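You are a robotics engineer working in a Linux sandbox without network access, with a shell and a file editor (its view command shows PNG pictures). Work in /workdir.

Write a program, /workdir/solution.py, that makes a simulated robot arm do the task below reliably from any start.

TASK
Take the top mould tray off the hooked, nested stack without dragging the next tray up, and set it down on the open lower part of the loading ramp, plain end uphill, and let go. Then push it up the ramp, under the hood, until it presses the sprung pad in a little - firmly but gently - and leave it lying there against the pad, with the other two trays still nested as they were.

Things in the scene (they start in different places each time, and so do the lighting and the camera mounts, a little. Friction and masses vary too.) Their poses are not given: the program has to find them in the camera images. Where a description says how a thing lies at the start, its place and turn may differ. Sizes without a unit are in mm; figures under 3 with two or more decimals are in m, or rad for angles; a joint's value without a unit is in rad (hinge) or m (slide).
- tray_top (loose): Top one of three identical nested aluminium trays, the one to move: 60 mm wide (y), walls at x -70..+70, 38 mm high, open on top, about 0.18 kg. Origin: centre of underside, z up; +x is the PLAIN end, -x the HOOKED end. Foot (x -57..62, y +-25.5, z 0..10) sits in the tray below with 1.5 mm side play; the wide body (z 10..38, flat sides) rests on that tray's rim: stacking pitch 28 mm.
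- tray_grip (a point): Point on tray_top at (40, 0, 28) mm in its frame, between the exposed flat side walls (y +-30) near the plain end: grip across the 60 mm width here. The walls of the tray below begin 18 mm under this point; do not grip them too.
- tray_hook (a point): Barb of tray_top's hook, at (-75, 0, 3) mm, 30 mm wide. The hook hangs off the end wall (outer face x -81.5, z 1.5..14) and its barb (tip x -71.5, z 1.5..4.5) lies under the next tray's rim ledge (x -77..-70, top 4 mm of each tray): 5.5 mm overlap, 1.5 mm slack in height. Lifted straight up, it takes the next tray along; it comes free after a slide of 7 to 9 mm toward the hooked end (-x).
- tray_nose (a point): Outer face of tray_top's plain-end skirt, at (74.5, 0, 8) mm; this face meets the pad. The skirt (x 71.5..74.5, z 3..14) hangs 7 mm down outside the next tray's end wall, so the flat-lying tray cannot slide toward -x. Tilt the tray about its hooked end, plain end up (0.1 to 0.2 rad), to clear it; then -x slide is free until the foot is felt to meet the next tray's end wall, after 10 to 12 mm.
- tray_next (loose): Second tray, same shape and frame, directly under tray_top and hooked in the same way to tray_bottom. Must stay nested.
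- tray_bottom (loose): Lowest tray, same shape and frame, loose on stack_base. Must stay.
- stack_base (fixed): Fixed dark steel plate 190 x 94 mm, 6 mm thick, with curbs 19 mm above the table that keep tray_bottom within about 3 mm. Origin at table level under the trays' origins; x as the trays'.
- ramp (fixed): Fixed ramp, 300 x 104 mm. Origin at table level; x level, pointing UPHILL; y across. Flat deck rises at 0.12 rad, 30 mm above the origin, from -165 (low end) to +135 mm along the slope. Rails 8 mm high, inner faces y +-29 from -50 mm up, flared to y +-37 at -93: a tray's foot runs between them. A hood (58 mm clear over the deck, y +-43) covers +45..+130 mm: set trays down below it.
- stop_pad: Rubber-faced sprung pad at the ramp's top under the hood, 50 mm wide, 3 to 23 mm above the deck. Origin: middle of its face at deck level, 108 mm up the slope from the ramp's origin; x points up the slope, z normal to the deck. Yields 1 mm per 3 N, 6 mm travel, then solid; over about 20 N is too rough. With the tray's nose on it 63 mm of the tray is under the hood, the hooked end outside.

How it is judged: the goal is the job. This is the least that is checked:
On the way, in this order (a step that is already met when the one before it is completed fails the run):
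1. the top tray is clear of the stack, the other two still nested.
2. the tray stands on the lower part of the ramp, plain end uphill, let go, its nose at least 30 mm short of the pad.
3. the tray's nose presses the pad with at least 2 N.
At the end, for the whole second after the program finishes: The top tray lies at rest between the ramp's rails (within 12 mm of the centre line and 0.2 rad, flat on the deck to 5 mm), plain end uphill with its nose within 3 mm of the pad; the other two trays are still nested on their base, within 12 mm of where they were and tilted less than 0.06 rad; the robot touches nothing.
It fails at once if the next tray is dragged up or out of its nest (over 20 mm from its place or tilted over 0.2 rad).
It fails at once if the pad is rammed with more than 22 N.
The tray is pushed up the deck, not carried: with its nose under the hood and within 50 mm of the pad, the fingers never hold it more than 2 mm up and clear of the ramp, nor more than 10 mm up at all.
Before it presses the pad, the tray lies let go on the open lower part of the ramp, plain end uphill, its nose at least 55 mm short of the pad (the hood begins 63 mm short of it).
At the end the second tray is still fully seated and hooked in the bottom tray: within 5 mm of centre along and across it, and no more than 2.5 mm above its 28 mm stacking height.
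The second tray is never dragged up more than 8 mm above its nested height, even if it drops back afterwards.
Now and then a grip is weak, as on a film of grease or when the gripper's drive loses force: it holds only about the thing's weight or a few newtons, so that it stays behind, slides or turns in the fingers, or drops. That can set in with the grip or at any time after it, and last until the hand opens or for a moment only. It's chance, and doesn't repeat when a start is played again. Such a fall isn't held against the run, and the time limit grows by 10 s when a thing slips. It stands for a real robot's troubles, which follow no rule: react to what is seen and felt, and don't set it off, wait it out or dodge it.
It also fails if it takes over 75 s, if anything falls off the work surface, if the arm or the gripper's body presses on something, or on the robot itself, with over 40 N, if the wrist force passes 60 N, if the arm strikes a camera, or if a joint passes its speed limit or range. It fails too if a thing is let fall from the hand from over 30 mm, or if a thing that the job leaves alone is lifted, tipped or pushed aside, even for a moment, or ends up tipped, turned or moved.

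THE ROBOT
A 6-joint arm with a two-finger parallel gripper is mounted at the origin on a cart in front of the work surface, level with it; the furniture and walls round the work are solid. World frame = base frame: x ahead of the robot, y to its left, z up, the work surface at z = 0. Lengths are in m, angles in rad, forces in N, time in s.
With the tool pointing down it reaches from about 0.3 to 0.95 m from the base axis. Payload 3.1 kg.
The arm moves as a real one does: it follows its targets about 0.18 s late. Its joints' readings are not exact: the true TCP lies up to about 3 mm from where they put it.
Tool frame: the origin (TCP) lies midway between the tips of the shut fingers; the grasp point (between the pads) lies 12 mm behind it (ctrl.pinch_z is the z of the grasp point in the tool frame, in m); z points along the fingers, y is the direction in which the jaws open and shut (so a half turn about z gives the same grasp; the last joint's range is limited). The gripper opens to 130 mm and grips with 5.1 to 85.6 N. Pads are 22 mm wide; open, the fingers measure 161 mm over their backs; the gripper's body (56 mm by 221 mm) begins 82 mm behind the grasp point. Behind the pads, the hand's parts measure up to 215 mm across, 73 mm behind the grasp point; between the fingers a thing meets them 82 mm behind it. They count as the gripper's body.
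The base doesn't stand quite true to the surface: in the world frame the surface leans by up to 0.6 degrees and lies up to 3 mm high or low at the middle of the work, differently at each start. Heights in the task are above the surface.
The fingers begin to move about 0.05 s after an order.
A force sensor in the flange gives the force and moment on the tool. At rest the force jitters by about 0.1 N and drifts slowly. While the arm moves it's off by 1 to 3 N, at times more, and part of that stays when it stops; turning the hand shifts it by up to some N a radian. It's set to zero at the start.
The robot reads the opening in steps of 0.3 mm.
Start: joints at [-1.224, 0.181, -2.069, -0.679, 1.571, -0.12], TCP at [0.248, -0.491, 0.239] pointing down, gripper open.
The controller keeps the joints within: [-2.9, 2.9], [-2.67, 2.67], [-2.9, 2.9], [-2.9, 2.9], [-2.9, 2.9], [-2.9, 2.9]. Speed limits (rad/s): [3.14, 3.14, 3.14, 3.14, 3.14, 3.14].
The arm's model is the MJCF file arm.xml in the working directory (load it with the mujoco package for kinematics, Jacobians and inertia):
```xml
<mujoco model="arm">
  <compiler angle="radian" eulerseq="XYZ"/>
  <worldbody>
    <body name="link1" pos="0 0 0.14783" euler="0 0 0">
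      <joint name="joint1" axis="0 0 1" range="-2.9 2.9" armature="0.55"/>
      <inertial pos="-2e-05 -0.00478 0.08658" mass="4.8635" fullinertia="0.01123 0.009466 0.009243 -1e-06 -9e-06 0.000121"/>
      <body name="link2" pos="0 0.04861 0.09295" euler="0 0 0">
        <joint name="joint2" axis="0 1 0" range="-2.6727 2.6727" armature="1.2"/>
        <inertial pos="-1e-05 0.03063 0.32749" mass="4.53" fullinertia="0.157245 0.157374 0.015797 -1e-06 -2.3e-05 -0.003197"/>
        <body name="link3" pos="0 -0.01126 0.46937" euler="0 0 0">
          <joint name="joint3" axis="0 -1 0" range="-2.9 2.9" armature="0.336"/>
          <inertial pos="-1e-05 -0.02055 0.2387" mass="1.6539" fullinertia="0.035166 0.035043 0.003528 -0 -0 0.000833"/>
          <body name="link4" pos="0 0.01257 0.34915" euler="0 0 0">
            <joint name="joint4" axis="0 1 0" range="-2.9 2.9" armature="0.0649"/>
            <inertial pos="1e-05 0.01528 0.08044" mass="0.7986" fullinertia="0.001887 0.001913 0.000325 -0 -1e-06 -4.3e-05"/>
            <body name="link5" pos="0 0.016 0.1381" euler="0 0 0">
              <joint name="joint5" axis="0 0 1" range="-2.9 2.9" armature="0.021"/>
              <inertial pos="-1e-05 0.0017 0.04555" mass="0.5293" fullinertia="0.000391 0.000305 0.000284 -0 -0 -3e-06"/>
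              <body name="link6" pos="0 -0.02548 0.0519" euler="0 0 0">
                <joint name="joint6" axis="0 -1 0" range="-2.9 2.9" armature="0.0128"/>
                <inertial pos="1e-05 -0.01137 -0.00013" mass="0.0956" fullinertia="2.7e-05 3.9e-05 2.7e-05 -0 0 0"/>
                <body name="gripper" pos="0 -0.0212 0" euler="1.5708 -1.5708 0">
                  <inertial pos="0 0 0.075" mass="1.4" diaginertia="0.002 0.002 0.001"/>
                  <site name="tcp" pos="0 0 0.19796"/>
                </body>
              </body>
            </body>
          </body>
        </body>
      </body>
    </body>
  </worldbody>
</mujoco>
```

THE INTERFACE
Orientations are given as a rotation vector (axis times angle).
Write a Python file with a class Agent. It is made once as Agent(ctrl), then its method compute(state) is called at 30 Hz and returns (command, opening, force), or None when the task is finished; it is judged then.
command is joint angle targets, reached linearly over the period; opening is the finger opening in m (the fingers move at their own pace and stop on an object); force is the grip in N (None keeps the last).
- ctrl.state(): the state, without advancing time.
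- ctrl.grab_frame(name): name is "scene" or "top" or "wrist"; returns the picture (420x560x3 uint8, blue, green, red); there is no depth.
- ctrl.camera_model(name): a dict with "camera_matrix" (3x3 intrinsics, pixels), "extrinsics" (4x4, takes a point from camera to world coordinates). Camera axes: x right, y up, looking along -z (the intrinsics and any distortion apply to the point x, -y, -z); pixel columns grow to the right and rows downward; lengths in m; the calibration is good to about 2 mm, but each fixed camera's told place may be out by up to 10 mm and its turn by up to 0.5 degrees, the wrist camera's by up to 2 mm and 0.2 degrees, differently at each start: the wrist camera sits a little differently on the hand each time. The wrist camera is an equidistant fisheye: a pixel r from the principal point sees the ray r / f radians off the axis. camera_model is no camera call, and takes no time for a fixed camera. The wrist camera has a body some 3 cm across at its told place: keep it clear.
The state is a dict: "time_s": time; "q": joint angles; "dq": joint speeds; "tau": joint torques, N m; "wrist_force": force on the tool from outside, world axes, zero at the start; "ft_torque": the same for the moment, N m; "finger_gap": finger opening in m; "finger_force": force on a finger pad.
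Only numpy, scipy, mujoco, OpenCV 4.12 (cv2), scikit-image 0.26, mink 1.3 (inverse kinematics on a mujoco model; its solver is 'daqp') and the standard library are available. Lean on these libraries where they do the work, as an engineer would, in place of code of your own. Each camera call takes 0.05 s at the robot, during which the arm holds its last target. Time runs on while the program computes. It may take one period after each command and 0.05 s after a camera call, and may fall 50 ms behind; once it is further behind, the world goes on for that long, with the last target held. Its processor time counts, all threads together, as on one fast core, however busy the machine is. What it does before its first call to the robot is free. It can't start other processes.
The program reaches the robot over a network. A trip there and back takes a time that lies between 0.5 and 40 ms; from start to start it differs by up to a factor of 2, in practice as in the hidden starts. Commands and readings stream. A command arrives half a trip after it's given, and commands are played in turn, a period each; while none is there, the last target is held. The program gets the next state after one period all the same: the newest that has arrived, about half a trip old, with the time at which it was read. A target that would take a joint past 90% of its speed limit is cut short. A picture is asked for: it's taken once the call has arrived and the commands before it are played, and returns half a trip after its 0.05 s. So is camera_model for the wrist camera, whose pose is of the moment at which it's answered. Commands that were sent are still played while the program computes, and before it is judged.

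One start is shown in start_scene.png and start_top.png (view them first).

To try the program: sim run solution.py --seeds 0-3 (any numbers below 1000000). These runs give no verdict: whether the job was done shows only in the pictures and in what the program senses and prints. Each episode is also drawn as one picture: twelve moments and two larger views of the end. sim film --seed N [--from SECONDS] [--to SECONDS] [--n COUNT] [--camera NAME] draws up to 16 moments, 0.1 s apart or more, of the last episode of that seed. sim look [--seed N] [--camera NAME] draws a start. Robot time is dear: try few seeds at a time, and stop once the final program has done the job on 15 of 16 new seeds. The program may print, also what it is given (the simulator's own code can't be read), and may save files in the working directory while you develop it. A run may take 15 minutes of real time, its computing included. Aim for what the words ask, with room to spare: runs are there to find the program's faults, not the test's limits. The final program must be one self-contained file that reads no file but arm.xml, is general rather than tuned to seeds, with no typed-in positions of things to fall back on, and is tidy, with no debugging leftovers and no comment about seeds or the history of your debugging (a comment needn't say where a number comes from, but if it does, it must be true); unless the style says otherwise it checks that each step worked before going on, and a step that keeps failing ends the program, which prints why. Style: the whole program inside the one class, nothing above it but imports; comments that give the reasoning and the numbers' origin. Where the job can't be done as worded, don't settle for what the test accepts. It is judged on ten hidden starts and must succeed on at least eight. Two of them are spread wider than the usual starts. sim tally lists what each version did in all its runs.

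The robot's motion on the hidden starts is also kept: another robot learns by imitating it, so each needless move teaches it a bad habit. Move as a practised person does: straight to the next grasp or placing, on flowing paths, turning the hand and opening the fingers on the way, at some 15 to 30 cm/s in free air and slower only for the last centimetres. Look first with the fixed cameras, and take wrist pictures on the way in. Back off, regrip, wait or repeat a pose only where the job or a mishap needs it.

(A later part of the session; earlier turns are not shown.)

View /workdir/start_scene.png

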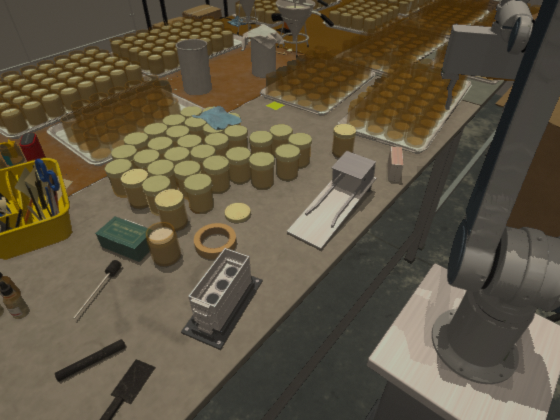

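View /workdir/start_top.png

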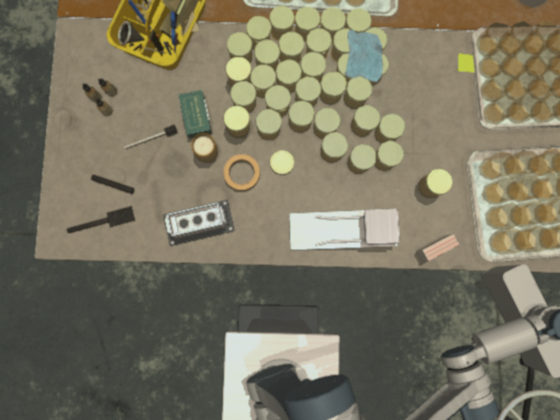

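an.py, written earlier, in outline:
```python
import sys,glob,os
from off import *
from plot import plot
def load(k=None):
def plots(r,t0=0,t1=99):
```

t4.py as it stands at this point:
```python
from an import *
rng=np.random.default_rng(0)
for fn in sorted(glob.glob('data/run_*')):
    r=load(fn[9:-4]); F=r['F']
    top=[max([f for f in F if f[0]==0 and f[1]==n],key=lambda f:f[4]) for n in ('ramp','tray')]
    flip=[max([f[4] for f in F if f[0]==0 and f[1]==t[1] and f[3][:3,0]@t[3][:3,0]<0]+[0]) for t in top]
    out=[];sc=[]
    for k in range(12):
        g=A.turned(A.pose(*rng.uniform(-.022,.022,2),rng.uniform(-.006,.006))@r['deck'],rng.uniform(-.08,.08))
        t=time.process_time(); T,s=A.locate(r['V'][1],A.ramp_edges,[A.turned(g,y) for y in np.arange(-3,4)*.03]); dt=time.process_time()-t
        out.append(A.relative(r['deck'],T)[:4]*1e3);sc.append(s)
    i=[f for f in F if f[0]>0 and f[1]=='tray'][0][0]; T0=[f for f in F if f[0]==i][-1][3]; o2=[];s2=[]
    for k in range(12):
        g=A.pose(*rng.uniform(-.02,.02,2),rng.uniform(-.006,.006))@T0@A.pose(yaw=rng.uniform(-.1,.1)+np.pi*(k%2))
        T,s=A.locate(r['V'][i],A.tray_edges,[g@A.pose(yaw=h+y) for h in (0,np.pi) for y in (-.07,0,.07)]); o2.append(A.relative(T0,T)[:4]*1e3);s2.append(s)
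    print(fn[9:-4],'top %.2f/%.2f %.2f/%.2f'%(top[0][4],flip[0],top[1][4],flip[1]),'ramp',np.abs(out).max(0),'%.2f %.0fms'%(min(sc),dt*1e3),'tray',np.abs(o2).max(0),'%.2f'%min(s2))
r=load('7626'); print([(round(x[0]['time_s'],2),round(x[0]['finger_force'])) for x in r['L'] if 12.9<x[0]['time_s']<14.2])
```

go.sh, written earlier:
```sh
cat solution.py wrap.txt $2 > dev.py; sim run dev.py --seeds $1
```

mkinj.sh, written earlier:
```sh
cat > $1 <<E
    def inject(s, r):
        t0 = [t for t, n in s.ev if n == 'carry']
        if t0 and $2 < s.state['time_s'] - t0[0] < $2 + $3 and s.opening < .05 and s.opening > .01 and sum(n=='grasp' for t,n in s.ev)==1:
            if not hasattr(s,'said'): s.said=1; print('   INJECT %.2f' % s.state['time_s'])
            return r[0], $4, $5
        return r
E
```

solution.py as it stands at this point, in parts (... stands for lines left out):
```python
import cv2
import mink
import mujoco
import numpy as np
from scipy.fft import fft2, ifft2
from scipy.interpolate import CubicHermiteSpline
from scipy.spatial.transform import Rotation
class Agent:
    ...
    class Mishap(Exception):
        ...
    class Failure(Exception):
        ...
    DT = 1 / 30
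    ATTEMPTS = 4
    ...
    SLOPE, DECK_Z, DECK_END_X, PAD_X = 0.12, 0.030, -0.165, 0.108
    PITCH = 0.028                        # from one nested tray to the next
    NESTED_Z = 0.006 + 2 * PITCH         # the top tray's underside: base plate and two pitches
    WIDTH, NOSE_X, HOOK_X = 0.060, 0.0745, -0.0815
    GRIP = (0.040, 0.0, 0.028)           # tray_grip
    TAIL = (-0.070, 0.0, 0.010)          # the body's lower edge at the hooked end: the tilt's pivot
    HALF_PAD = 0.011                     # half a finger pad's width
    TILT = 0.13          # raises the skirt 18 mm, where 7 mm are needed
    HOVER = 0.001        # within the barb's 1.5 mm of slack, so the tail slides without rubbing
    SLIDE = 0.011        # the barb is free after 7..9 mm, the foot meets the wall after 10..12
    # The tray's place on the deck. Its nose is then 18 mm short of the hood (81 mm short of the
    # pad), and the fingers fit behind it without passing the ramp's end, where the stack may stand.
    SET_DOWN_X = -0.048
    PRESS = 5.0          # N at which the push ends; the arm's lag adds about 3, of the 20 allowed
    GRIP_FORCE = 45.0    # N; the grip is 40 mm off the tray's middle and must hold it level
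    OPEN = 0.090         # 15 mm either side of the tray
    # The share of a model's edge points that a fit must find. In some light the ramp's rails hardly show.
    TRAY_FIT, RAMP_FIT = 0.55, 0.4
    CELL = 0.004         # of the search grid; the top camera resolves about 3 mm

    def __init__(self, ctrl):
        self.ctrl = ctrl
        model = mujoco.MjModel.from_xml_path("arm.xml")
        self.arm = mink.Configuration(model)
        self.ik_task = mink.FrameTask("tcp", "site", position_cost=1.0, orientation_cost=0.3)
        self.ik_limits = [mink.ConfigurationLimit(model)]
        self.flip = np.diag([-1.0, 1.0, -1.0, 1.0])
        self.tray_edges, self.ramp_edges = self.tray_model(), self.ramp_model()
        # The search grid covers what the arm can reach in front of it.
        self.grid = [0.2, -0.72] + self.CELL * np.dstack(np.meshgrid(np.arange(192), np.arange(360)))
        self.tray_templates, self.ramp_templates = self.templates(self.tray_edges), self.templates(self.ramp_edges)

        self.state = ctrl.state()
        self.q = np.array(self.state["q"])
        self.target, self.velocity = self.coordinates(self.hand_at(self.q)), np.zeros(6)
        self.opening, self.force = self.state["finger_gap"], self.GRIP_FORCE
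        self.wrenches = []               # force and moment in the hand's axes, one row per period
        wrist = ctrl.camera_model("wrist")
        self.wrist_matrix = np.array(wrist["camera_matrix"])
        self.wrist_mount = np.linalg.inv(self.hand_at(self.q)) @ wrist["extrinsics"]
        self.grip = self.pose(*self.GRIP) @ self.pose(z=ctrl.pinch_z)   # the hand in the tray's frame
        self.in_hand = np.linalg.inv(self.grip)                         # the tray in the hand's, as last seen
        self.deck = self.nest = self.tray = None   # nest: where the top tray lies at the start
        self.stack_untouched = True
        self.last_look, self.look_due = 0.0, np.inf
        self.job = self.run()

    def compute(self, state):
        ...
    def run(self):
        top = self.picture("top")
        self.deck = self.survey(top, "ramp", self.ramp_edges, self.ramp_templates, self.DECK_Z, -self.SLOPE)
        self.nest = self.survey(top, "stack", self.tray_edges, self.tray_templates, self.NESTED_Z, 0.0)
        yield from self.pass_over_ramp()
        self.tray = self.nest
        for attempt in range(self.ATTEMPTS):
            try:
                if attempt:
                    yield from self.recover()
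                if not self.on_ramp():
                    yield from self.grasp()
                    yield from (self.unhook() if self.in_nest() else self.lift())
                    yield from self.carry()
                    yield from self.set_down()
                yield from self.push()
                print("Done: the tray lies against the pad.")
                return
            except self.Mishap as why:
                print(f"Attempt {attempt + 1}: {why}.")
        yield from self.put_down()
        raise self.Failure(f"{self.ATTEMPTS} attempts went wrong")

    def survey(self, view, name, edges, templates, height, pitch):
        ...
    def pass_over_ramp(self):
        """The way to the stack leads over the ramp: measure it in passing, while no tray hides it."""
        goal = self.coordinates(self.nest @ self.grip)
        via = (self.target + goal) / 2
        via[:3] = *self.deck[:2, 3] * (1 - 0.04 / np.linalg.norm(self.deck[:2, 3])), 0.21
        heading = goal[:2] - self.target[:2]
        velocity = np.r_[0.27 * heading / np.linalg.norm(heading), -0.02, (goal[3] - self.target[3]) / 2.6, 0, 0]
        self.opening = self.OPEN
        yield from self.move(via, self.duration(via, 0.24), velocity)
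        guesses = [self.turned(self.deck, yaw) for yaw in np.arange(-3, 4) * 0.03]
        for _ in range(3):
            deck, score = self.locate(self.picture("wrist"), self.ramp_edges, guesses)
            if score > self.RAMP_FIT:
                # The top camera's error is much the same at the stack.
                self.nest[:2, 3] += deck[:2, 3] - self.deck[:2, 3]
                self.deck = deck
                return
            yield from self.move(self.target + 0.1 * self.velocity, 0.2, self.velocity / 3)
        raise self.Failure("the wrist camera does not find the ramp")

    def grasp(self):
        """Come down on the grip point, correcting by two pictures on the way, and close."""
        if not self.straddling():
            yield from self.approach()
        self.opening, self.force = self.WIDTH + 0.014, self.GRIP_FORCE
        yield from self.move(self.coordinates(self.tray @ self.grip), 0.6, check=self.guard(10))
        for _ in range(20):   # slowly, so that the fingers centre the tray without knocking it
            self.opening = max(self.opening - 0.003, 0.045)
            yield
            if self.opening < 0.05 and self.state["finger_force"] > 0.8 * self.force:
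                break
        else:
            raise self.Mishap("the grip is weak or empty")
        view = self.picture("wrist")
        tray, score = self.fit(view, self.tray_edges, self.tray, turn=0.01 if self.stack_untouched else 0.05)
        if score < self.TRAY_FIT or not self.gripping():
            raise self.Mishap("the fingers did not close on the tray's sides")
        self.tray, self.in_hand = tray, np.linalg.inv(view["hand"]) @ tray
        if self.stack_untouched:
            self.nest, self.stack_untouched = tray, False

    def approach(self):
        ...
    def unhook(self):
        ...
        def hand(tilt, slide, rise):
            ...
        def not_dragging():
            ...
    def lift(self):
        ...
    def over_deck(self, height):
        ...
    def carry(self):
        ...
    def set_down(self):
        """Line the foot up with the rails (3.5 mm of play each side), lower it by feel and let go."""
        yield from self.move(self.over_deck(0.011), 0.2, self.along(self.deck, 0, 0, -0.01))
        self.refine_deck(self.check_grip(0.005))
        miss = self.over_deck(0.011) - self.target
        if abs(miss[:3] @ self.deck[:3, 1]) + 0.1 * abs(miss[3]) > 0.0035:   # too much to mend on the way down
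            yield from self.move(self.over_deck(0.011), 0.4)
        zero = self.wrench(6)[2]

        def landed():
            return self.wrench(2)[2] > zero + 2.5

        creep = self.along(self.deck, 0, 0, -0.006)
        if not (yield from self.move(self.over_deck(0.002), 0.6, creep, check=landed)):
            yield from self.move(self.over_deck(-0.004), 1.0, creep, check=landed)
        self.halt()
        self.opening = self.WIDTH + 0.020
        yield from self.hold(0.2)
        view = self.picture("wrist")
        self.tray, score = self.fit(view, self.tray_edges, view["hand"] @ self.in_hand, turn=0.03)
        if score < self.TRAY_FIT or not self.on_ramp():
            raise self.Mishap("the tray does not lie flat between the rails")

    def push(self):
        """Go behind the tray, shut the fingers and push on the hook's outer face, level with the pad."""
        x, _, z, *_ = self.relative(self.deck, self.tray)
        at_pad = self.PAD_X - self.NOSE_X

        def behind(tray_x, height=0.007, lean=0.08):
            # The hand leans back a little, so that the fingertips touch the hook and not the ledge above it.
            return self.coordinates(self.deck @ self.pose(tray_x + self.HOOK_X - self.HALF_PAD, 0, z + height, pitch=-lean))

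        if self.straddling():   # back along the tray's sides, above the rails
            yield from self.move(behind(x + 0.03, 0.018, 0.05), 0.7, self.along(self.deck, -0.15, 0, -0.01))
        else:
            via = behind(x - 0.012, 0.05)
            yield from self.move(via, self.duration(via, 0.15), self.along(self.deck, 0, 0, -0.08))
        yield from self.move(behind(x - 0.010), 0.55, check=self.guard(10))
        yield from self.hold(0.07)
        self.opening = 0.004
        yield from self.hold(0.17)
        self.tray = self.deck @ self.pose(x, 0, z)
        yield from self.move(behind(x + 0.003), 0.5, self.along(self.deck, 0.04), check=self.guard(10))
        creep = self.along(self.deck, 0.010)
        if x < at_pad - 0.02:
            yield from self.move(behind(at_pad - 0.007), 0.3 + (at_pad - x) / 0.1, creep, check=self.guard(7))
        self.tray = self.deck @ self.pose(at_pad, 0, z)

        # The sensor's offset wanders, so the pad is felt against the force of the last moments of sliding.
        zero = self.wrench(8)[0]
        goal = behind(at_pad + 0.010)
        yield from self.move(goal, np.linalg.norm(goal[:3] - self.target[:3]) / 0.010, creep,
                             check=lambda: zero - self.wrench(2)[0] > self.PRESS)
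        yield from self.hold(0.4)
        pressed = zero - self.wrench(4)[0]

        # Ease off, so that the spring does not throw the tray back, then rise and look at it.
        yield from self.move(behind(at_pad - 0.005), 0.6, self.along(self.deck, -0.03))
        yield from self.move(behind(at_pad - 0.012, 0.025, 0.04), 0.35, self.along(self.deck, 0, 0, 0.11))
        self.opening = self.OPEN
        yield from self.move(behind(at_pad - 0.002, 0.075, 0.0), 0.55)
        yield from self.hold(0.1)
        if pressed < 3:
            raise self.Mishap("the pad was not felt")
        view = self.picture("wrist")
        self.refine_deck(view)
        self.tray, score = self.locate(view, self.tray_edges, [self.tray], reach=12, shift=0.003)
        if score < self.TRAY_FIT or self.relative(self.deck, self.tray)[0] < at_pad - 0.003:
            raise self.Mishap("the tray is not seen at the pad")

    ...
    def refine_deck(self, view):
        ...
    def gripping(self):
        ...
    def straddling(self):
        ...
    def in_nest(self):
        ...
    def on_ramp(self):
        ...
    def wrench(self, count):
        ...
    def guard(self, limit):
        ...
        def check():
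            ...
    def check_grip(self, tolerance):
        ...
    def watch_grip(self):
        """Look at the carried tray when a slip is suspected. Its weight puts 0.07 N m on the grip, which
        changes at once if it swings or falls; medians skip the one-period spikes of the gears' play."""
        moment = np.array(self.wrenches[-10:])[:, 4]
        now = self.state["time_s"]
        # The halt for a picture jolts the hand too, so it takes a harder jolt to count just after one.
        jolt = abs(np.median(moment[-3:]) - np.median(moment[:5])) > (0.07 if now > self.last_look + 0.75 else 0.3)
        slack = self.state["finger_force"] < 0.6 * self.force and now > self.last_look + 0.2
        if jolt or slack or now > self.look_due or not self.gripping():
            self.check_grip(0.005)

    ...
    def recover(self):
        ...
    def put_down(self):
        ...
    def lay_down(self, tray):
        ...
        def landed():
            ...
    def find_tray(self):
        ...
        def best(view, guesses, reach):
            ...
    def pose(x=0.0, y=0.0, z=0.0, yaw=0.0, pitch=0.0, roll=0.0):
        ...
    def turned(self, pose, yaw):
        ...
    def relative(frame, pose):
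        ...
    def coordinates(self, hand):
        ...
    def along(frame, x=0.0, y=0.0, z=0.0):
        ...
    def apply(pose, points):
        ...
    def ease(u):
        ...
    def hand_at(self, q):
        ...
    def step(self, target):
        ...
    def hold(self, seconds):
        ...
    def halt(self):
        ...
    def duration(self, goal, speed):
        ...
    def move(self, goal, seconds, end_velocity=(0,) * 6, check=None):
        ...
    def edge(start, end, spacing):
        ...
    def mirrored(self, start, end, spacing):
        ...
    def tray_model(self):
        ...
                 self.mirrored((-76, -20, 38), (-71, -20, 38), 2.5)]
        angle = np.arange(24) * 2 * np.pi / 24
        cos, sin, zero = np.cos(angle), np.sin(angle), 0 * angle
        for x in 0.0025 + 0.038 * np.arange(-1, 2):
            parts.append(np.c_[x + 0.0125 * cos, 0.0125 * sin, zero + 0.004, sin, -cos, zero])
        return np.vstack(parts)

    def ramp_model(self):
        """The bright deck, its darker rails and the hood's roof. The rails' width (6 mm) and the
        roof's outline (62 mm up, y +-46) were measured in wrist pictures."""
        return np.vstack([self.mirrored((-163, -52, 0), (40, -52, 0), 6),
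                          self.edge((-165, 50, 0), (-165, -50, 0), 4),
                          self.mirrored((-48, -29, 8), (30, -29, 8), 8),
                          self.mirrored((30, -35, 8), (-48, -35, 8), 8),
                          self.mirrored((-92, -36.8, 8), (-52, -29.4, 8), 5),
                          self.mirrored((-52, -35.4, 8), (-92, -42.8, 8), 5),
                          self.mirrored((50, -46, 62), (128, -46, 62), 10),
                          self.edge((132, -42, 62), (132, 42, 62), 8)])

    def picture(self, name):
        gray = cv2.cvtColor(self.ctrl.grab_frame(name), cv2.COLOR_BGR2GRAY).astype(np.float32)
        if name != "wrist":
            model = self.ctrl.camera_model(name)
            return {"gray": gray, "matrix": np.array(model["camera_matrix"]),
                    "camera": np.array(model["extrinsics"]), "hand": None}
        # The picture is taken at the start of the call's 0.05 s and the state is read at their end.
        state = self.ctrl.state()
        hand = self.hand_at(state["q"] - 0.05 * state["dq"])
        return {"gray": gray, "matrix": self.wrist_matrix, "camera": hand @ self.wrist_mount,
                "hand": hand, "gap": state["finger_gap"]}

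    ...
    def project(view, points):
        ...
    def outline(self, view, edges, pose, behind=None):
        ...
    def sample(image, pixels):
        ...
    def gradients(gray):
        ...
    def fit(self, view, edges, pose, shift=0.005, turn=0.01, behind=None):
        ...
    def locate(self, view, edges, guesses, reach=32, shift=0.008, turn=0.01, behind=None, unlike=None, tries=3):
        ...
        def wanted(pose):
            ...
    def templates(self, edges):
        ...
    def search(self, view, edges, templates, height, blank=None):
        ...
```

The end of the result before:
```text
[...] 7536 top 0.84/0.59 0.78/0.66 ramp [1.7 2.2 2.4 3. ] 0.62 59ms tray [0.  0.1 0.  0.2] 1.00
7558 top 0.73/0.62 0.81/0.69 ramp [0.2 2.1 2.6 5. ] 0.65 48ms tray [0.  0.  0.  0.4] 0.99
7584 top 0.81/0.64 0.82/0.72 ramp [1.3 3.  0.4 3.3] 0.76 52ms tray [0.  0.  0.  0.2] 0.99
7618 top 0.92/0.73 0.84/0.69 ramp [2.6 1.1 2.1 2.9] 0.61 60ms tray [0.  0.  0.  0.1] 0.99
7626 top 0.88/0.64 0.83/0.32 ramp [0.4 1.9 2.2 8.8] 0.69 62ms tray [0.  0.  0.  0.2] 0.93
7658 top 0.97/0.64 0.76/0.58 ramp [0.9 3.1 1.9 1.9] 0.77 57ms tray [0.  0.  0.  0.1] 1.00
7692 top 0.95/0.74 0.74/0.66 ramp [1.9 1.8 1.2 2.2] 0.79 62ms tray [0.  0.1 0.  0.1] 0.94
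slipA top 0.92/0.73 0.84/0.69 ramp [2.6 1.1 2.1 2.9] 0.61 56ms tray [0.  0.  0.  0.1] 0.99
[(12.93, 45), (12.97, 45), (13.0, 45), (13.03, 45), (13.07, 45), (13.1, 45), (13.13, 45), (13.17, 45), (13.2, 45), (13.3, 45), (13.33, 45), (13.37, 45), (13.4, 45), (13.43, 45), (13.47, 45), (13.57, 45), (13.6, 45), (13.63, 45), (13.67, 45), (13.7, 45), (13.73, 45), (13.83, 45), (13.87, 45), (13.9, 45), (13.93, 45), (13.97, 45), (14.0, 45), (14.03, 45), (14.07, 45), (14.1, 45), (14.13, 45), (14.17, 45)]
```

```bash
cd /workdir; cat > t5.py <<'E'
from an import *
rng=np.random.default_rng(1)
r=load('7167')
for k in range(14):
    g=A.turned(A.pose(*rng.uniform(-.022,.022,2),rng.uniform(-.006,.006))@r['deck'],rng.uniform(-.08,.08))
    T,s=A.locate(r['V'][1],A.ramp_edges,[A.turned(g,y) for y in np.arange(-3,4)*.03]); print(A.relative(r['deck'],g)*1e3,A.relative(r['deck'],T)*1e3,round(s,2))
for fn in sorted(glob.glob('data/run_*')):
    r=load(fn[9:-4]); d=r['deck']; f=A.turned(d@A.pose(-.03),np.pi); f[2,3]=d[2,3]
    print(fn,[round(A.locate(r['V'][1],A.ramp_edges,[A.turned(g,y) for y in np.arange(-3,4)*.03])[1],2) for g in (d,f)])
E
python t5.py
```

```text
[-20.2   1.2  -1.7  71.2  -0.1   9.1] [-6.6 -3.2  3.3 23.5 -5.5  8.1] 0.65
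[  3.6  -8.4   3.5 -14.4  -0.   -1.8] [-6.5 -3.1  4.  24.1 -7.   8.7] 0.63
[21.1  1.5  0.4  6.1  0.   0.8] [ -6.8  -8.5   0.9 -11.2  -0.3   6.4] 0.39
[-13.1  -7.   -0.7  -7.4  -0.   -0.9] [-6.6 -3.2  3.4 23.4 -5.9  7. ] 0.65
[  3.2 -16.3  -4.  -37.7  -0.2  -4.8] [-6.9 -8.6  0.1 -7.5  0.5  9.1] 0.41
[ 9.9 10.7 -1.5 76.3 -0.2  9.8] [-6.6 -3.2  3.7 23.4 -6.5  7.1] 0.64
[ -9.   20.7   1.6 -35.4  -0.2  -4.5] [ -6.9  -8.5   0.8 -11.3  -0.    5. ] 0.39
[-21.  -14.2   2.9 -61.   -0.4  -7.8] [-6.6 -3.2  3.7 23.5 -6.2  7. ] 0.64
[-11.7   5.9   2.9  66.2  -0.1   8.5] [-6.6 -3.2  3.8 23.2 -7.   6.3] 0.64
[ -2.  -20.2  -0.2 -69.5  -0.5  -8.9] [-6.5 -3.2  3.7 23.6 -6.3  7.1] 0.63
[-15.    6.8   3.  -38.1  -0.2  -4.9] [-6.5 -3.2  3.9 23.6 -6.9  7.3] 0.62
[ 0.1 15.   0.1 40.2 -0.   5.1] [-6.6 -3.2  3.5 23.3 -6.1  6. ] 0.65
[-14.2 -15.    4.1  45.6  -0.    5.8] [-6.5 -3.2  3.9 24.  -7.   8.6] 0.64
[-14.1 -13.1  -1.9 -66.4  -0.4  -8.5] [-6.6 -3.2  3.5 23.2 -5.6  6.6] 0.65
data/run_7167.pkl [np.float64(0.65), np.float64(0.31)]
data/run_7364.pkl [np.float64(0.8), np.float64(0.46)]
data/run_7376.pkl [np.float64(0.66), np.float64(0.32)]
data/run_7488.pkl [np.float64(0.82), np.float64(0.39)]
data/run_7489.pkl [np.float64(0.54), np.float64(0.34)]
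data/run_7536.pkl [np.float64(0.63), np.float64(0.35)]
data/run_7558.pkl [np.float64(0.66), np.float64(0.37)]
data/run_7584.pkl [np.float64(0.77), np.float64(0.36)]
data/run_7618.pkl [np.float64(0.63), np.float64(0.41)]
data/run_7626.pkl [np.float64(0.7), np.float64(0.38)]
data/run_7658.pkl [np.float64(0.79), np.float64(0.4)]
data/run_7692.pkl [np.float64(0.79), np.float64(0.37)]
data/run_slipA.pkl [np.float64(0.63), np.float64(0.41)]
```

```bash
cd /workdir; python - <<'E'
s=open('solution.py').read()
def rep(a,b):
    global s
    assert s.count(a)==1,(s.count(a),a); s=s.replace(a,b)
i=s.index("    def ramp_model");j=s.index("    def picture")
s=s[:i]+'''    def ramp_model(self):
        """The bright deck and the hood's roof, whose outline (62 mm up, y +-46) was measured in wrist pictures."""
        return np.vstack([self.mirrored((-163, -52, 0), (40, -52, 0), 6),
                          self.edge((-165, 50, 0), (-165, -50, 0), 4),
                          self.mirrored((50, -46, 62), (128, -46, 62), 10),
                          self.edge((132, -42, 62), (132, 42, 62), 8)])

    def rail_model(self):
        """The rails, 6 mm wide and darker than the deck. They tell the top camera which end of the
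        ramp is which, but are too easily confused with their shadows to measure by."""
        return np.vstack([self.mirrored((-48, -29, 8), (30, -29, 8), 8),
                          self.mirrored((30, -35, 8), (-48, -35, 8), 8),
                          self.mirrored((-92, -36.8, 8), (-52, -29.4, 8), 5),
                          self.mirrored((-52, -35.4, 8), (-92, -42.8, 8), 5)])

'''+s[j:]
rep('''        # The search grid covers''','''        self.railed_edges = np.vstack([self.ramp_edges, self.rail_model()])
        # The search grid covers''')
rep("self.templates(self.ramp_edges)","self.templates(self.railed_edges)")
rep('"ramp", self.ramp_edges,','"ramp", self.railed_edges,')
rep('''    # The share of a model's edge points that a fit must find. In some light the ramp's rails hardly show.
    TRAY_FIT, RAMP_FIT = 0.55, 0.4
''','''    GOOD_FIT = 0.55      # share of a model's edge points that a fit must find
''')
s=s.replace("TRAY_FIT","GOOD_FIT").replace("RAMP_FIT","GOOD_FIT")
rep('''        # The halt for a picture jolts the hand too, so it takes a harder jolt to count just after one.
        jolt = abs(np.median(moment[-3:]) - np.median(moment[:5])) > (0.07 if now > self.last_look + 0.75 else 0.3)
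''','''        # The halt for a picture jolts the hand too, so jolts just after one do not count.
        jolt = abs(np.median(moment[-3:]) - np.median(moment[:5])) > 0.07 and now > self.last_look + 0.75
''')
open('solution.py','w').write(s)
w=open('wrap.txt').read().replace("'ramp' if edges is s.ramp_edges else 'tray'","'tray' if edges is s.tray_edges else 'ramp'");open('wrap.txt','w').write(w)
E
python t5.py | tail -18; python t4.py | head -13 | cut -c1-75
```

```text
[ -2.  -20.2  -0.2 -69.5  -0.5  -8.9] [-6.7 -3.2  2.7 23.2 -3.6  6.9] 0.98
[-15.    6.8   3.  -38.1  -0.2  -4.9] [-6.7 -3.3  2.6 23.  -3.9  7.4] 0.98
[ 0.1 15.   0.1 40.2 -0.   5.1] [-6.7 -3.3  2.7 23.1 -4.3  6.2] 0.98
[-14.2 -15.    4.1  45.6  -0.    5.8] [-6.7 -3.2  2.8 23.5 -4.5  8.4] 0.98
[-14.1 -13.1  -1.9 -66.4  -0.4  -8.5] [-6.7 -3.3  2.4 23.3 -3.2  7.8] 0.98
data/run_7167.pkl [np.float64(0.98), np.float64(0.48)]
data/run_7364.pkl [np.float64(0.97), np.float64(0.66)]
data/run_7376.pkl [np.float64(0.88), np.float64(0.51)]
data/run_7488.pkl [np.float64(0.92), np.float64(0.54)]
data/run_7489.pkl [np.float64(0.99), np.float64(0.61)]
data/run_7536.pkl [np.float64(1.0), np.float64(0.59)]
data/run_7558.pkl [np.float64(0.94), np.float64(0.6)]
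data/run_7584.pkl [np.float64(1.0), np.float64(0.53)]
data/run_7618.pkl [np.float64(0.98), np.float64(0.63)]
data/run_7626.pkl [np.float64(0.99), np.float64(0.55)]
data/run_7658.pkl [np.float64(0.98), np.float64(0.55)]
data/run_7692.pkl [np.float64(0.89), np.float64(0.59)]
data/run_slipA.pkl [np.float64(0.98), np.float64(0.63)]
7167 top 0.71/0.51 0.87/0.73 ramp [ 6.7  3.3  3.1 23.3] 0.98 41ms tray [0. 
7364 top 0.92/0.71 0.75/0.63 ramp [0.3 3.1 1.  1.2] 0.97 38ms tray [0.  0. 
7376 top 0.86/0.64 0.72/0.61 ramp [2.6 0.5 1.2 2.9] 0.88 38ms tray [0.  0. 
7488 top 0.92/0.59 0.74/0.58 ramp [0.4 2.2 1.2 0.9] 0.92 41ms tray [0.  0.1
7489 top 0.92/0.64 0.81/0.25 ramp [2.2 3.2 3.3 5.2] 0.98 41ms tray [0.  0. 
7536 top 0.84/0.59 0.78/0.66 ramp [1.4 2.4 1.2 1.8] 1.00 43ms tray [0.  0.1
7558 top 0.73/0.62 0.81/0.69 ramp [0.6 2.2 1.6 5.9] 0.94 38ms tray [0.  0. 
7584 top 0.81/0.64 0.82/0.72 ramp [0.4 2.9 4.  3. ] 1.00 40ms tray [0.  0. 
7618 top 0.92/0.73 0.84/0.69 ramp [2.9 1.3 2.1 1.6] 0.98 40ms tray [0.  0. 
7626 top 0.88/0.64 0.83/0.32 ramp [0.2 2.2 1.  7.1] 0.99 40ms tray [0.  0. 
7658 top 0.97/0.64 0.76/0.58 ramp [1.3 3.3 1.7 1.7] 0.98 39ms tray [0.  0. 
7692 top 0.95/0.74 0.74/0.66 ramp [5.1 2.1 5.1 2.1] 0.89 38ms tray [0.  0.1
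slipA top 0.92/0.73 0.84/0.69 ramp [2.9 1.3 2.1 1.6] 0.98 46ms tray [0.  0.
```

```bash
cd /workdir; python - <<'E'
s=open('solution.py').read()
def rep(a,b):
    global s
    assert s.count(a)==1,(s.count(a),a); s=s.replace(a,b)
rep('''        guesses = [self.turned(self.deck, yaw) for yaw in np.arange(-3, 4) * 0.03]
        for _ in range(3):
            deck, score = self.locate(self.picture("wrist"), self.ramp_edges, guesses)
            if score > self.GOOD_FIT:
                # The top camera's error is much the same at the stack.
                self.nest[:2, 3] += deck[:2, 3] - self.deck[:2, 3]
''','''        middle = self.pose(-0.015)   # of the deck, which runs from -165 to +135 mm
        guesses = [self.turned(self.deck @ middle, half + yaw) @ np.linalg.inv(middle)
                   for half in (0, np.pi) for yaw in np.arange(-3, 4) * 0.03]
        for _ in range(3):
            view = self.picture("wrist")
            deck, score = self.locate(view, self.ramp_edges, guesses[:7])
            if score < 0.8:   # a true fit scores about 0.9, one with the ends mistaken about 0.6
                deck, score = self.locate(view, self.ramp_edges, guesses, tries=6)
            if score > self.GOOD_FIT:
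                # The top camera's error is much the same at the stack.
                self.nest[:2, 3] += ((deck - self.deck) @ middle)[:2, 3]
''')
rep('''            yield from self.approach()
''','''            yield from self.approach()
        if self.stack_untouched:
            self.nest = self.tray
''')
rep('''        yield from self.move(behind(x + 0.003), 0.5, self.along(self.deck, 0.04), check=self.guard(10))
        creep = self.along(self.deck, 0.010)
        if x < at_pad - 0.02:
            yield from self.move(behind(at_pad - 0.007), 0.3 + (at_pad - x) / 0.1, creep, check=self.guard(7))
''','''        if x < at_pad - 0.04:   # meet the tray softly before speeding up
            yield from self.move(behind(x + 0.003), 0.5, self.along(self.deck, 0.04), check=self.guard(10))
        creep = self.along(self.deck, 0.010)
        yield from self.move(behind(at_pad - 0.007), 0.35 + (at_pad - x) / 0.1, creep, check=self.guard(7))
''')
rep("self.opening = self.WIDTH + 0.020","self.opening = self.LOOSE")
rep("self.WIDTH + 0.014, self.GRIP_FORCE","self.LOOSE, self.GRIP_FORCE")
rep('''    OPEN = 0.090         # 15 mm either side of the tray
''','''    OPEN, LOOSE = 0.090, 0.074           # 15 mm either side of the tray to find it, 7 mm once it is found
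''')
rep('''0, 0, 0.11))
        self.opening = self.OPEN''','''0, 0, 0.11))
        self.opening = self.LOOSE''')
open('solution.py','w').write(s)
E
cat > i4.txt <<'E'
    def inject(s, r):
        if .01 < s.opening < .06 and sum(n=='grasp' for t,n in s.ev)==1: return r[0], r[1], 5.1
        return r
E
sh mkinj.sh i5.txt 0.55 0.35 0.063 5.1; sh mkinj.sh i6.txt 1.75 0.35 0.063 5.1
(sh go.sh 11 i4.txt; sh go.sh 12 i5.txt; sh go.sh 13 i6.txt) | cut -c1-175
```

```text
seed 11: ran (22.75 s, 0.23 s of it while the program computed)
  peaks (forces smoothed over 0.04 s; joint_speed as a share of its limit): {'wrist_N': 10.16, 'joint_speed': 0.2}
  printed:
    0.01 > pass_over_ramp
      1.62 pic1 ramp 0.97 [  471.   -223.9    31.9 -1513.1  -128.2     3.1] hand  deck [-4.6 21.   3.5 76.9 -8.  15. ]
    1.55 > grasp
    1.55 > approach
      3.35 pic2 tray 0.94 [  490.8   210.5    59.2 -1856.1    -2.4     6.6] hand [ -63.8   -4.3 -106.4   44.7   -3.1    8. ] deck 
      4.08 pic3 tray 0.96 [  490.5   208.6    58.5 -1859.6    -6.1     9.7] hand [-37.6  -1.9 -50.2   1.2  -5.6   2. ] deck 
    Attempt 1: the grip is weak or empty.
    5.35 > recover
    5.35 > put_down
      5.71 pic4 tray 0.95 [  491.8   208.3    60.1 -1850.7   -13.     13.6] hand [-39.7   1.4 -15.2   8.4  -7.5   3.6] deck 
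    5.65 > lay_down
    6.68 > find_tray
      6.75 pic5 tray 0.96 [  491.7   208.4    59.9 -1851.3   -12.9    12.2] hand [-40.    1.9 -14.4   7.9 -10.2  -1.3] deck 
    6.68 > grasp
      7.73 pic6 tray 0.96 [  492.8   208.3    60.  -1846.2   -14.2    11.1] hand [-40.1   1.4 -16.3   5.8  -1.9  -0.3] deck 
    7.67 > unhook
      9.29 pic7 tray 0.94 [  495.7   217.9    70.6 -1846.8  -145.9     9.6] hand [-40.    1.3 -16.3   6.2  -3.1  -3.3] deck 
      10.09 pic8 tray 0.93 [  495.3   217.9    81.8 -1847.   -147.2    10. ] hand [-40.    1.3 -16.3   5.9  -3.8  -2. ] deck 
    10.03 > carry
      10.93 pic9 tray 0.93 [  491.3   159.8   103.  -1794.   -142.9     8.8] hand [-40.    1.4 -16.2   6.2  -2.4   0. ] deck 
    13.39 > set_down
      13.66 pic10 tray 0.82 [  468.1  -174.6    38.7 -1514.   -131.9     0.5] hand [-40.    1.3 -16.6   4.9  -5.5  -3.1] deck [-48.1   0.1  13.1  -0.9  -3.7  -2.8]
      13.66 pic10 ramp 0.97 [  473.5  -230.8    29.2 -1534.6  -129.4     3.9] hand  deck [  6.7   2.1  -3.6 -21.3  -1.3  -1.9]
      15.36 pic11 tray 0.80 [  473.   -183.9    23.1 -1535.8  -143.8     5.4] hand [-39.8   1.5 -16.9   4.8 -14.6  -1.3] deck [-47.3   1.3  -0.   -1.1 -14.4   1.3]
    15.29 > push
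      21.45 pic12 ramp 0.99 [  474.5  -231.     29.8 -1535.2  -127.8     3.8] hand  deck [ 0.3  1.1  0.6 -0.6  1.6 -0.2]
      21.45 pic12 tray 0.77 [  477.5  -264.2    34.1 -1564.7  -131.9    10.7] hand [ 95.8   3.3 -72.1 -29.7   2.    2.3] deck [ 33.6   1.8   0.  -29.2  -4.3   3.1]
    Done: the tray lies against the pad.
    data/run_7167.pkl
seed 11 drawn, picture: /workdir/pics/film_17_11.png
1 run
seed 12: ran (25.21 s, 0.57 s of it while the program computed)
  peaks (forces smoothed over 0.04 s; joint_speed as a share of its limit): {'wrist_N': 8.67, 'joint_speed': 0.25}
  printed:
    0.01 > pass_over_ramp
      2.38 pic1 ramp 0.97 [  460.8   -25.4    36.4 -1680.7  -119.8    -7.8] hand  deck [ 5.5  5.2  1.8 25.  -7.5  5.8]
    2.33 > grasp
    2.33 > approach
      3.65 pic2 tray 0.97 [  539.8   279.7    65.4 -2191.1     0.8     3. ] hand [ -69.5   -5.2 -101.1   65.5   -1.4    7.9] deck 
      4.38 pic3 tray 0.95 [  539.7   277.7    65.4 -2198.1    -0.2     6.2] hand [-39.2  -1.3 -48.8  -1.   -0.8   1.2] deck 
      5.31 pic4 tray 0.93 [  539.6   277.3    65.8 -2198.     -3.4     8.4] hand [-39.2   0.8 -16.4  -1.2  -3.6   2.3] deck 
    5.24 > unhook
      6.87 pic5 tray 0.93 [  545.5   285.     75.6 -2200.6  -133.8     8.7] hand [-39.2   0.8 -16.5  -1.5  -3.5   2.6] deck 
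      7.67 pic6 tray 0.93 [  545.2   284.8    87.2 -2200.   -135.2     8.7] hand [-39.2   0.8 -16.4  -0.8  -4.4   2.8] deck 
    7.60 > carry
       INJECT 8.17
      8.26 pic7 tray 0.90 [  536.8   260.9   103.7 -2146.   -154.5     2.5] hand [-38.5   0.6 -17.5   1.  -24.   -0.2] deck 
      8.49 pic8 tray 0.14 [  530.5   234.4   112.8 -2120.9  -152.1    23.7] hand [-38.    0.3 -12.6 -21.6 -25.2  17.6] deck 
    Attempt 1: the tray slipped in the fingers.
    8.43 > recover
    8.43 > put_down
    9.19 > find_tray
      9.26 pic9 tray 0.29 [  537.7   242.4    81.6 -2070.6   -57.5    20.8] hand [-51.7   1.  -42.1  36.1  69.7  22. ] deck 
      10.35 pic10 tray 0.88 [  539.4   242.6    76.8 -1986.1     6.4     2.8] hand [ -59.7    4.3 -119.2  115.7   30.8   11.1] deck 
    10.28 > grasp
    10.28 > approach
      11.23 pic11 tray 0.87 [  539.8   241.1    75.4 -1979.4     3.2     7. ] hand [ -58.     1.4 -107.5   33.6   -2.9    2.9] deck 
      11.97 pic12 tray 0.80 [  539.7   240.6    74.8 -1984.     -2.5    10.1] hand [-40.1   0.2 -49.   -3.8  -6.5   4. ] deck 
      12.90 pic13 tray 0.83 [  540.    240.2    76.  -1978.8    -9.9    10.7] hand [-39.6   0.5 -15.6   5.4  -8.    0.8] deck 
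    12.83 > lift
      13.97 pic14 tray 0.84 [  539.4   241.3    97.7 -1979.4   -88.2    -0.3] hand [-39.6   0.5 -15.6   5.1  -6.9   1.6] deck 
    13.90 > carry
      14.80 pic15 tray 0.86 [  518.6   177.7   114.  -1890.6  -117.8    -4.6] hand [-39.7   0.5 -15.5   5.4  -6.   -0.2] deck 
    16.07 > set_down
      16.33 pic16 tray 0.72 [  467.     23.     44.9 -1684.   -120.3    -7.6] hand [-39.5   0.4 -16.    5.2  -8.8  -0.6] deck [-47.4   0.8  14.2  -3.3  -0.5  -0.2]
      16.33 pic16 ramp 0.96 [  461.3   -24.7    33.6 -1680.6  -122.8    -3.3] hand  deck [-1.   0.5 -2.8  0.1 -3.   4.5]
      17.50 pic17 tray 0.74 [  467.1    22.3    27.9 -1683.2  -134.4     7. ] hand [-39.7   0.5 -16.6   6.2 -19.3   9.3] deck [-47.7   0.6   0.1  -2.6 -11.6   9.9]
    17.43 > push
      23.86 pic18 ramp 1.00 [  462.2   -24.6    33.8 -1681.1  -125.5    -3.2] hand  deck [-0.2  0.9  0.3 -0.5 -2.8  0.1]
      23.86 pic18 tray 0.84 [  460.4   -57.9    38.3 -1678.   -124.6    -0.7] hand [ 96.2   2.4 -72.5   0.1   2.    1. ] deck [33.6  1.9  0.2  3.1  0.9  2.9]
    Done: the tray lies against the pad.
    data/run_7469.pkl
seed 12 drawn, picture: /workdir/pics/film_18_12.png
1 run
seed 13: ran (25.21 s, 0.54 s of it while the program computed)
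  peaks (forces smoothed over 0.04 s; joint_speed as a share of its limit): {'wrist_N': 9.55, 'joint_speed': 0.42}
  printed:
    0.01 > pass_over_ramp
      1.82 pic1 ramp 0.99 [  407.2  -170.6    32.1 -1553.4  -115.7     2.9] hand  deck [ 8.4 -5.9 -2.  17.   0.4 -4.3]
    1.75 > grasp
    1.75 > approach
      3.38 pic2 tray 0.99 [  450.9   240.6    66.8 -1991.8    -0.5    -3.3] hand [ -72.    -2.5 -103.1   45.2   -3.     0.2] deck 
      4.12 pic3 tray 0.93 [  450.9   240.2    65.5 -1993.9     1.4    -2.5] hand [-40.7  -0.8 -49.6   1.6   1.3  -0.9] deck 
      5.06 pic4 tray 0.94 [  452.    239.5    66.5 -1985.     -2.2    -0.7] hand [-39.4   1.6 -15.8   7.4  -4.    1.7] deck 
    4.99 > unhook
      6.62 pic5 tray 0.96 [  456.2   248.1    76.4 -1986.6  -131.9    -1.4] hand [-39.4   1.6 -15.9   7.3  -3.1   0.7] deck 
      7.42 pic6 tray 0.94 [  456.    248.1    87.7 -1985.8  -133.3     0.5] hand [-39.3   1.7 -15.8   7.7  -4.3   3.3] deck 
    7.36 > carry
      8.26 pic7 tray 0.86 [  448.7   191.5   109.  -1917.7  -129.6    -2.8] hand [-39.3   1.6 -15.9   7.6  -3.4   1.3] deck 
       INJECT 9.12
      9.22 pic8 tray 0.89 [  426.6    23.4    92.1 -1724.1  -141.1    -2.7] hand [-38.7   1.6 -16.6   5.8 -23.2  -3.8] deck 
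      9.46 pic9 tray 0.16 [  423.3    -6.6    85.2 -1694.   -127.8    15.2] hand [-39.2   1.8 -17.4   2.2 -10.7  11.4] deck [-156.5   19.1   71.6 -139.4  -13.7   -3.9]
    Attempt 1: the tray slipped in the fingers.
    9.39 > recover
    9.39 > put_down
    10.16 > find_tray
      10.22 pic10 tray 0.23 [  422.9     2.     69.6 -1697.9   -51.9    48.8] hand [-47.4   0.3 -32.5   0.7  65.5  45.2] deck [-166.8   18.8   57.1 -144.7   62.2   29.3]
      11.32 pic11 tray 0.88 [  409.3    -1.1    14.5 -2033.6  -124.1    58.3] hand [ -54.8  -14.  -174.9 -343.7  -93.5   45.3] deck 
    11.25 > grasp
    11.25 > approach
      12.23 pic12 tray 0.88 [  408.3    -1.7    11.5 -2049.   -125.3    60.9] hand [ -55.    -8.1 -123.9  -93.6  -40.4    8.3] deck 
      12.97 pic13 tray 0.88 [  408.3    -1.2    13.5 -2034.7  -128.8    61.4] hand [-39.   -2.3 -48.6  16.5  -8.3   0.6] deck 
      13.90 pic14 tray 0.91 [  409.3    -0.9    13.5 -2006.1  -134.8    59. ] hand [-40.6   0.9 -16.5  26.8  -4.6   1.3] deck 
    13.83 > lift
      14.97 pic15 tray 0.90 [  408.8    -1.3    41.6 -2007.4  -129.1    15.3] hand [-40.5   0.9 -16.7  26.9  -8.4   0.6] deck [-166.9    4.6   29.  -450.   -26.3  -38. ]
    14.90 > carry
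      16.17 pic16 tray 0.78 [  405.7  -111.6    44.4 -1596.5  -120.9     1. ] hand [-40.5   0.8 -16.9  26.9  -9.7   1.1] deck [-57.2  -0.4  19.1 -42.7  -5.5  -6.9]
    16.20 > set_down
      16.47 pic17 tray 0.77 [  405.9  -121.8    39.8 -1557.3  -121.1     3.2] hand [-40.5   0.9 -16.8  26.6 -10.    2. ] deck [-47.6  -0.4  13.3  -3.8  -5.4  -0.1]
      16.47 pic17 ramp 0.96 [  409.6  -167.5    32.1 -1555.7  -118.8     3.5] hand  deck [-3.   2.5  0.4 -2.3 -3.2  0.4]
      17.63 pic18 tray 0.74 [  409.3  -119.9    27.1 -1554.9  -124.3    -0.8] hand [-39.6   0.6 -17.   26.7  -9.7  -4.5] deck [-47.8   0.3   0.7   0.9  -5.5  -4.3]
    17.57 > push
      23.90 pic19 ramp 0.96 [  411.1  -167.3    32.6 -1554.9  -120.1     3.9] hand  deck [-0.1  1.4  0.6  0.8 -1.2  0.5]
      23.90 pic19 tray 0.81 [  413.6  -200.2    37.4 -1561.3  -117.8     3.1] hand [ 95.8   4.5 -71.5  -6.2   5.5  -0.2] deck [33.3  2.   0.8 -6.3  2.2 -1.6]
    Done: the tray lies against the pad.
    data/run_7505.pkl
seed 13 drawn, picture: /workdir/pics/film_19_13.png
1 run
```

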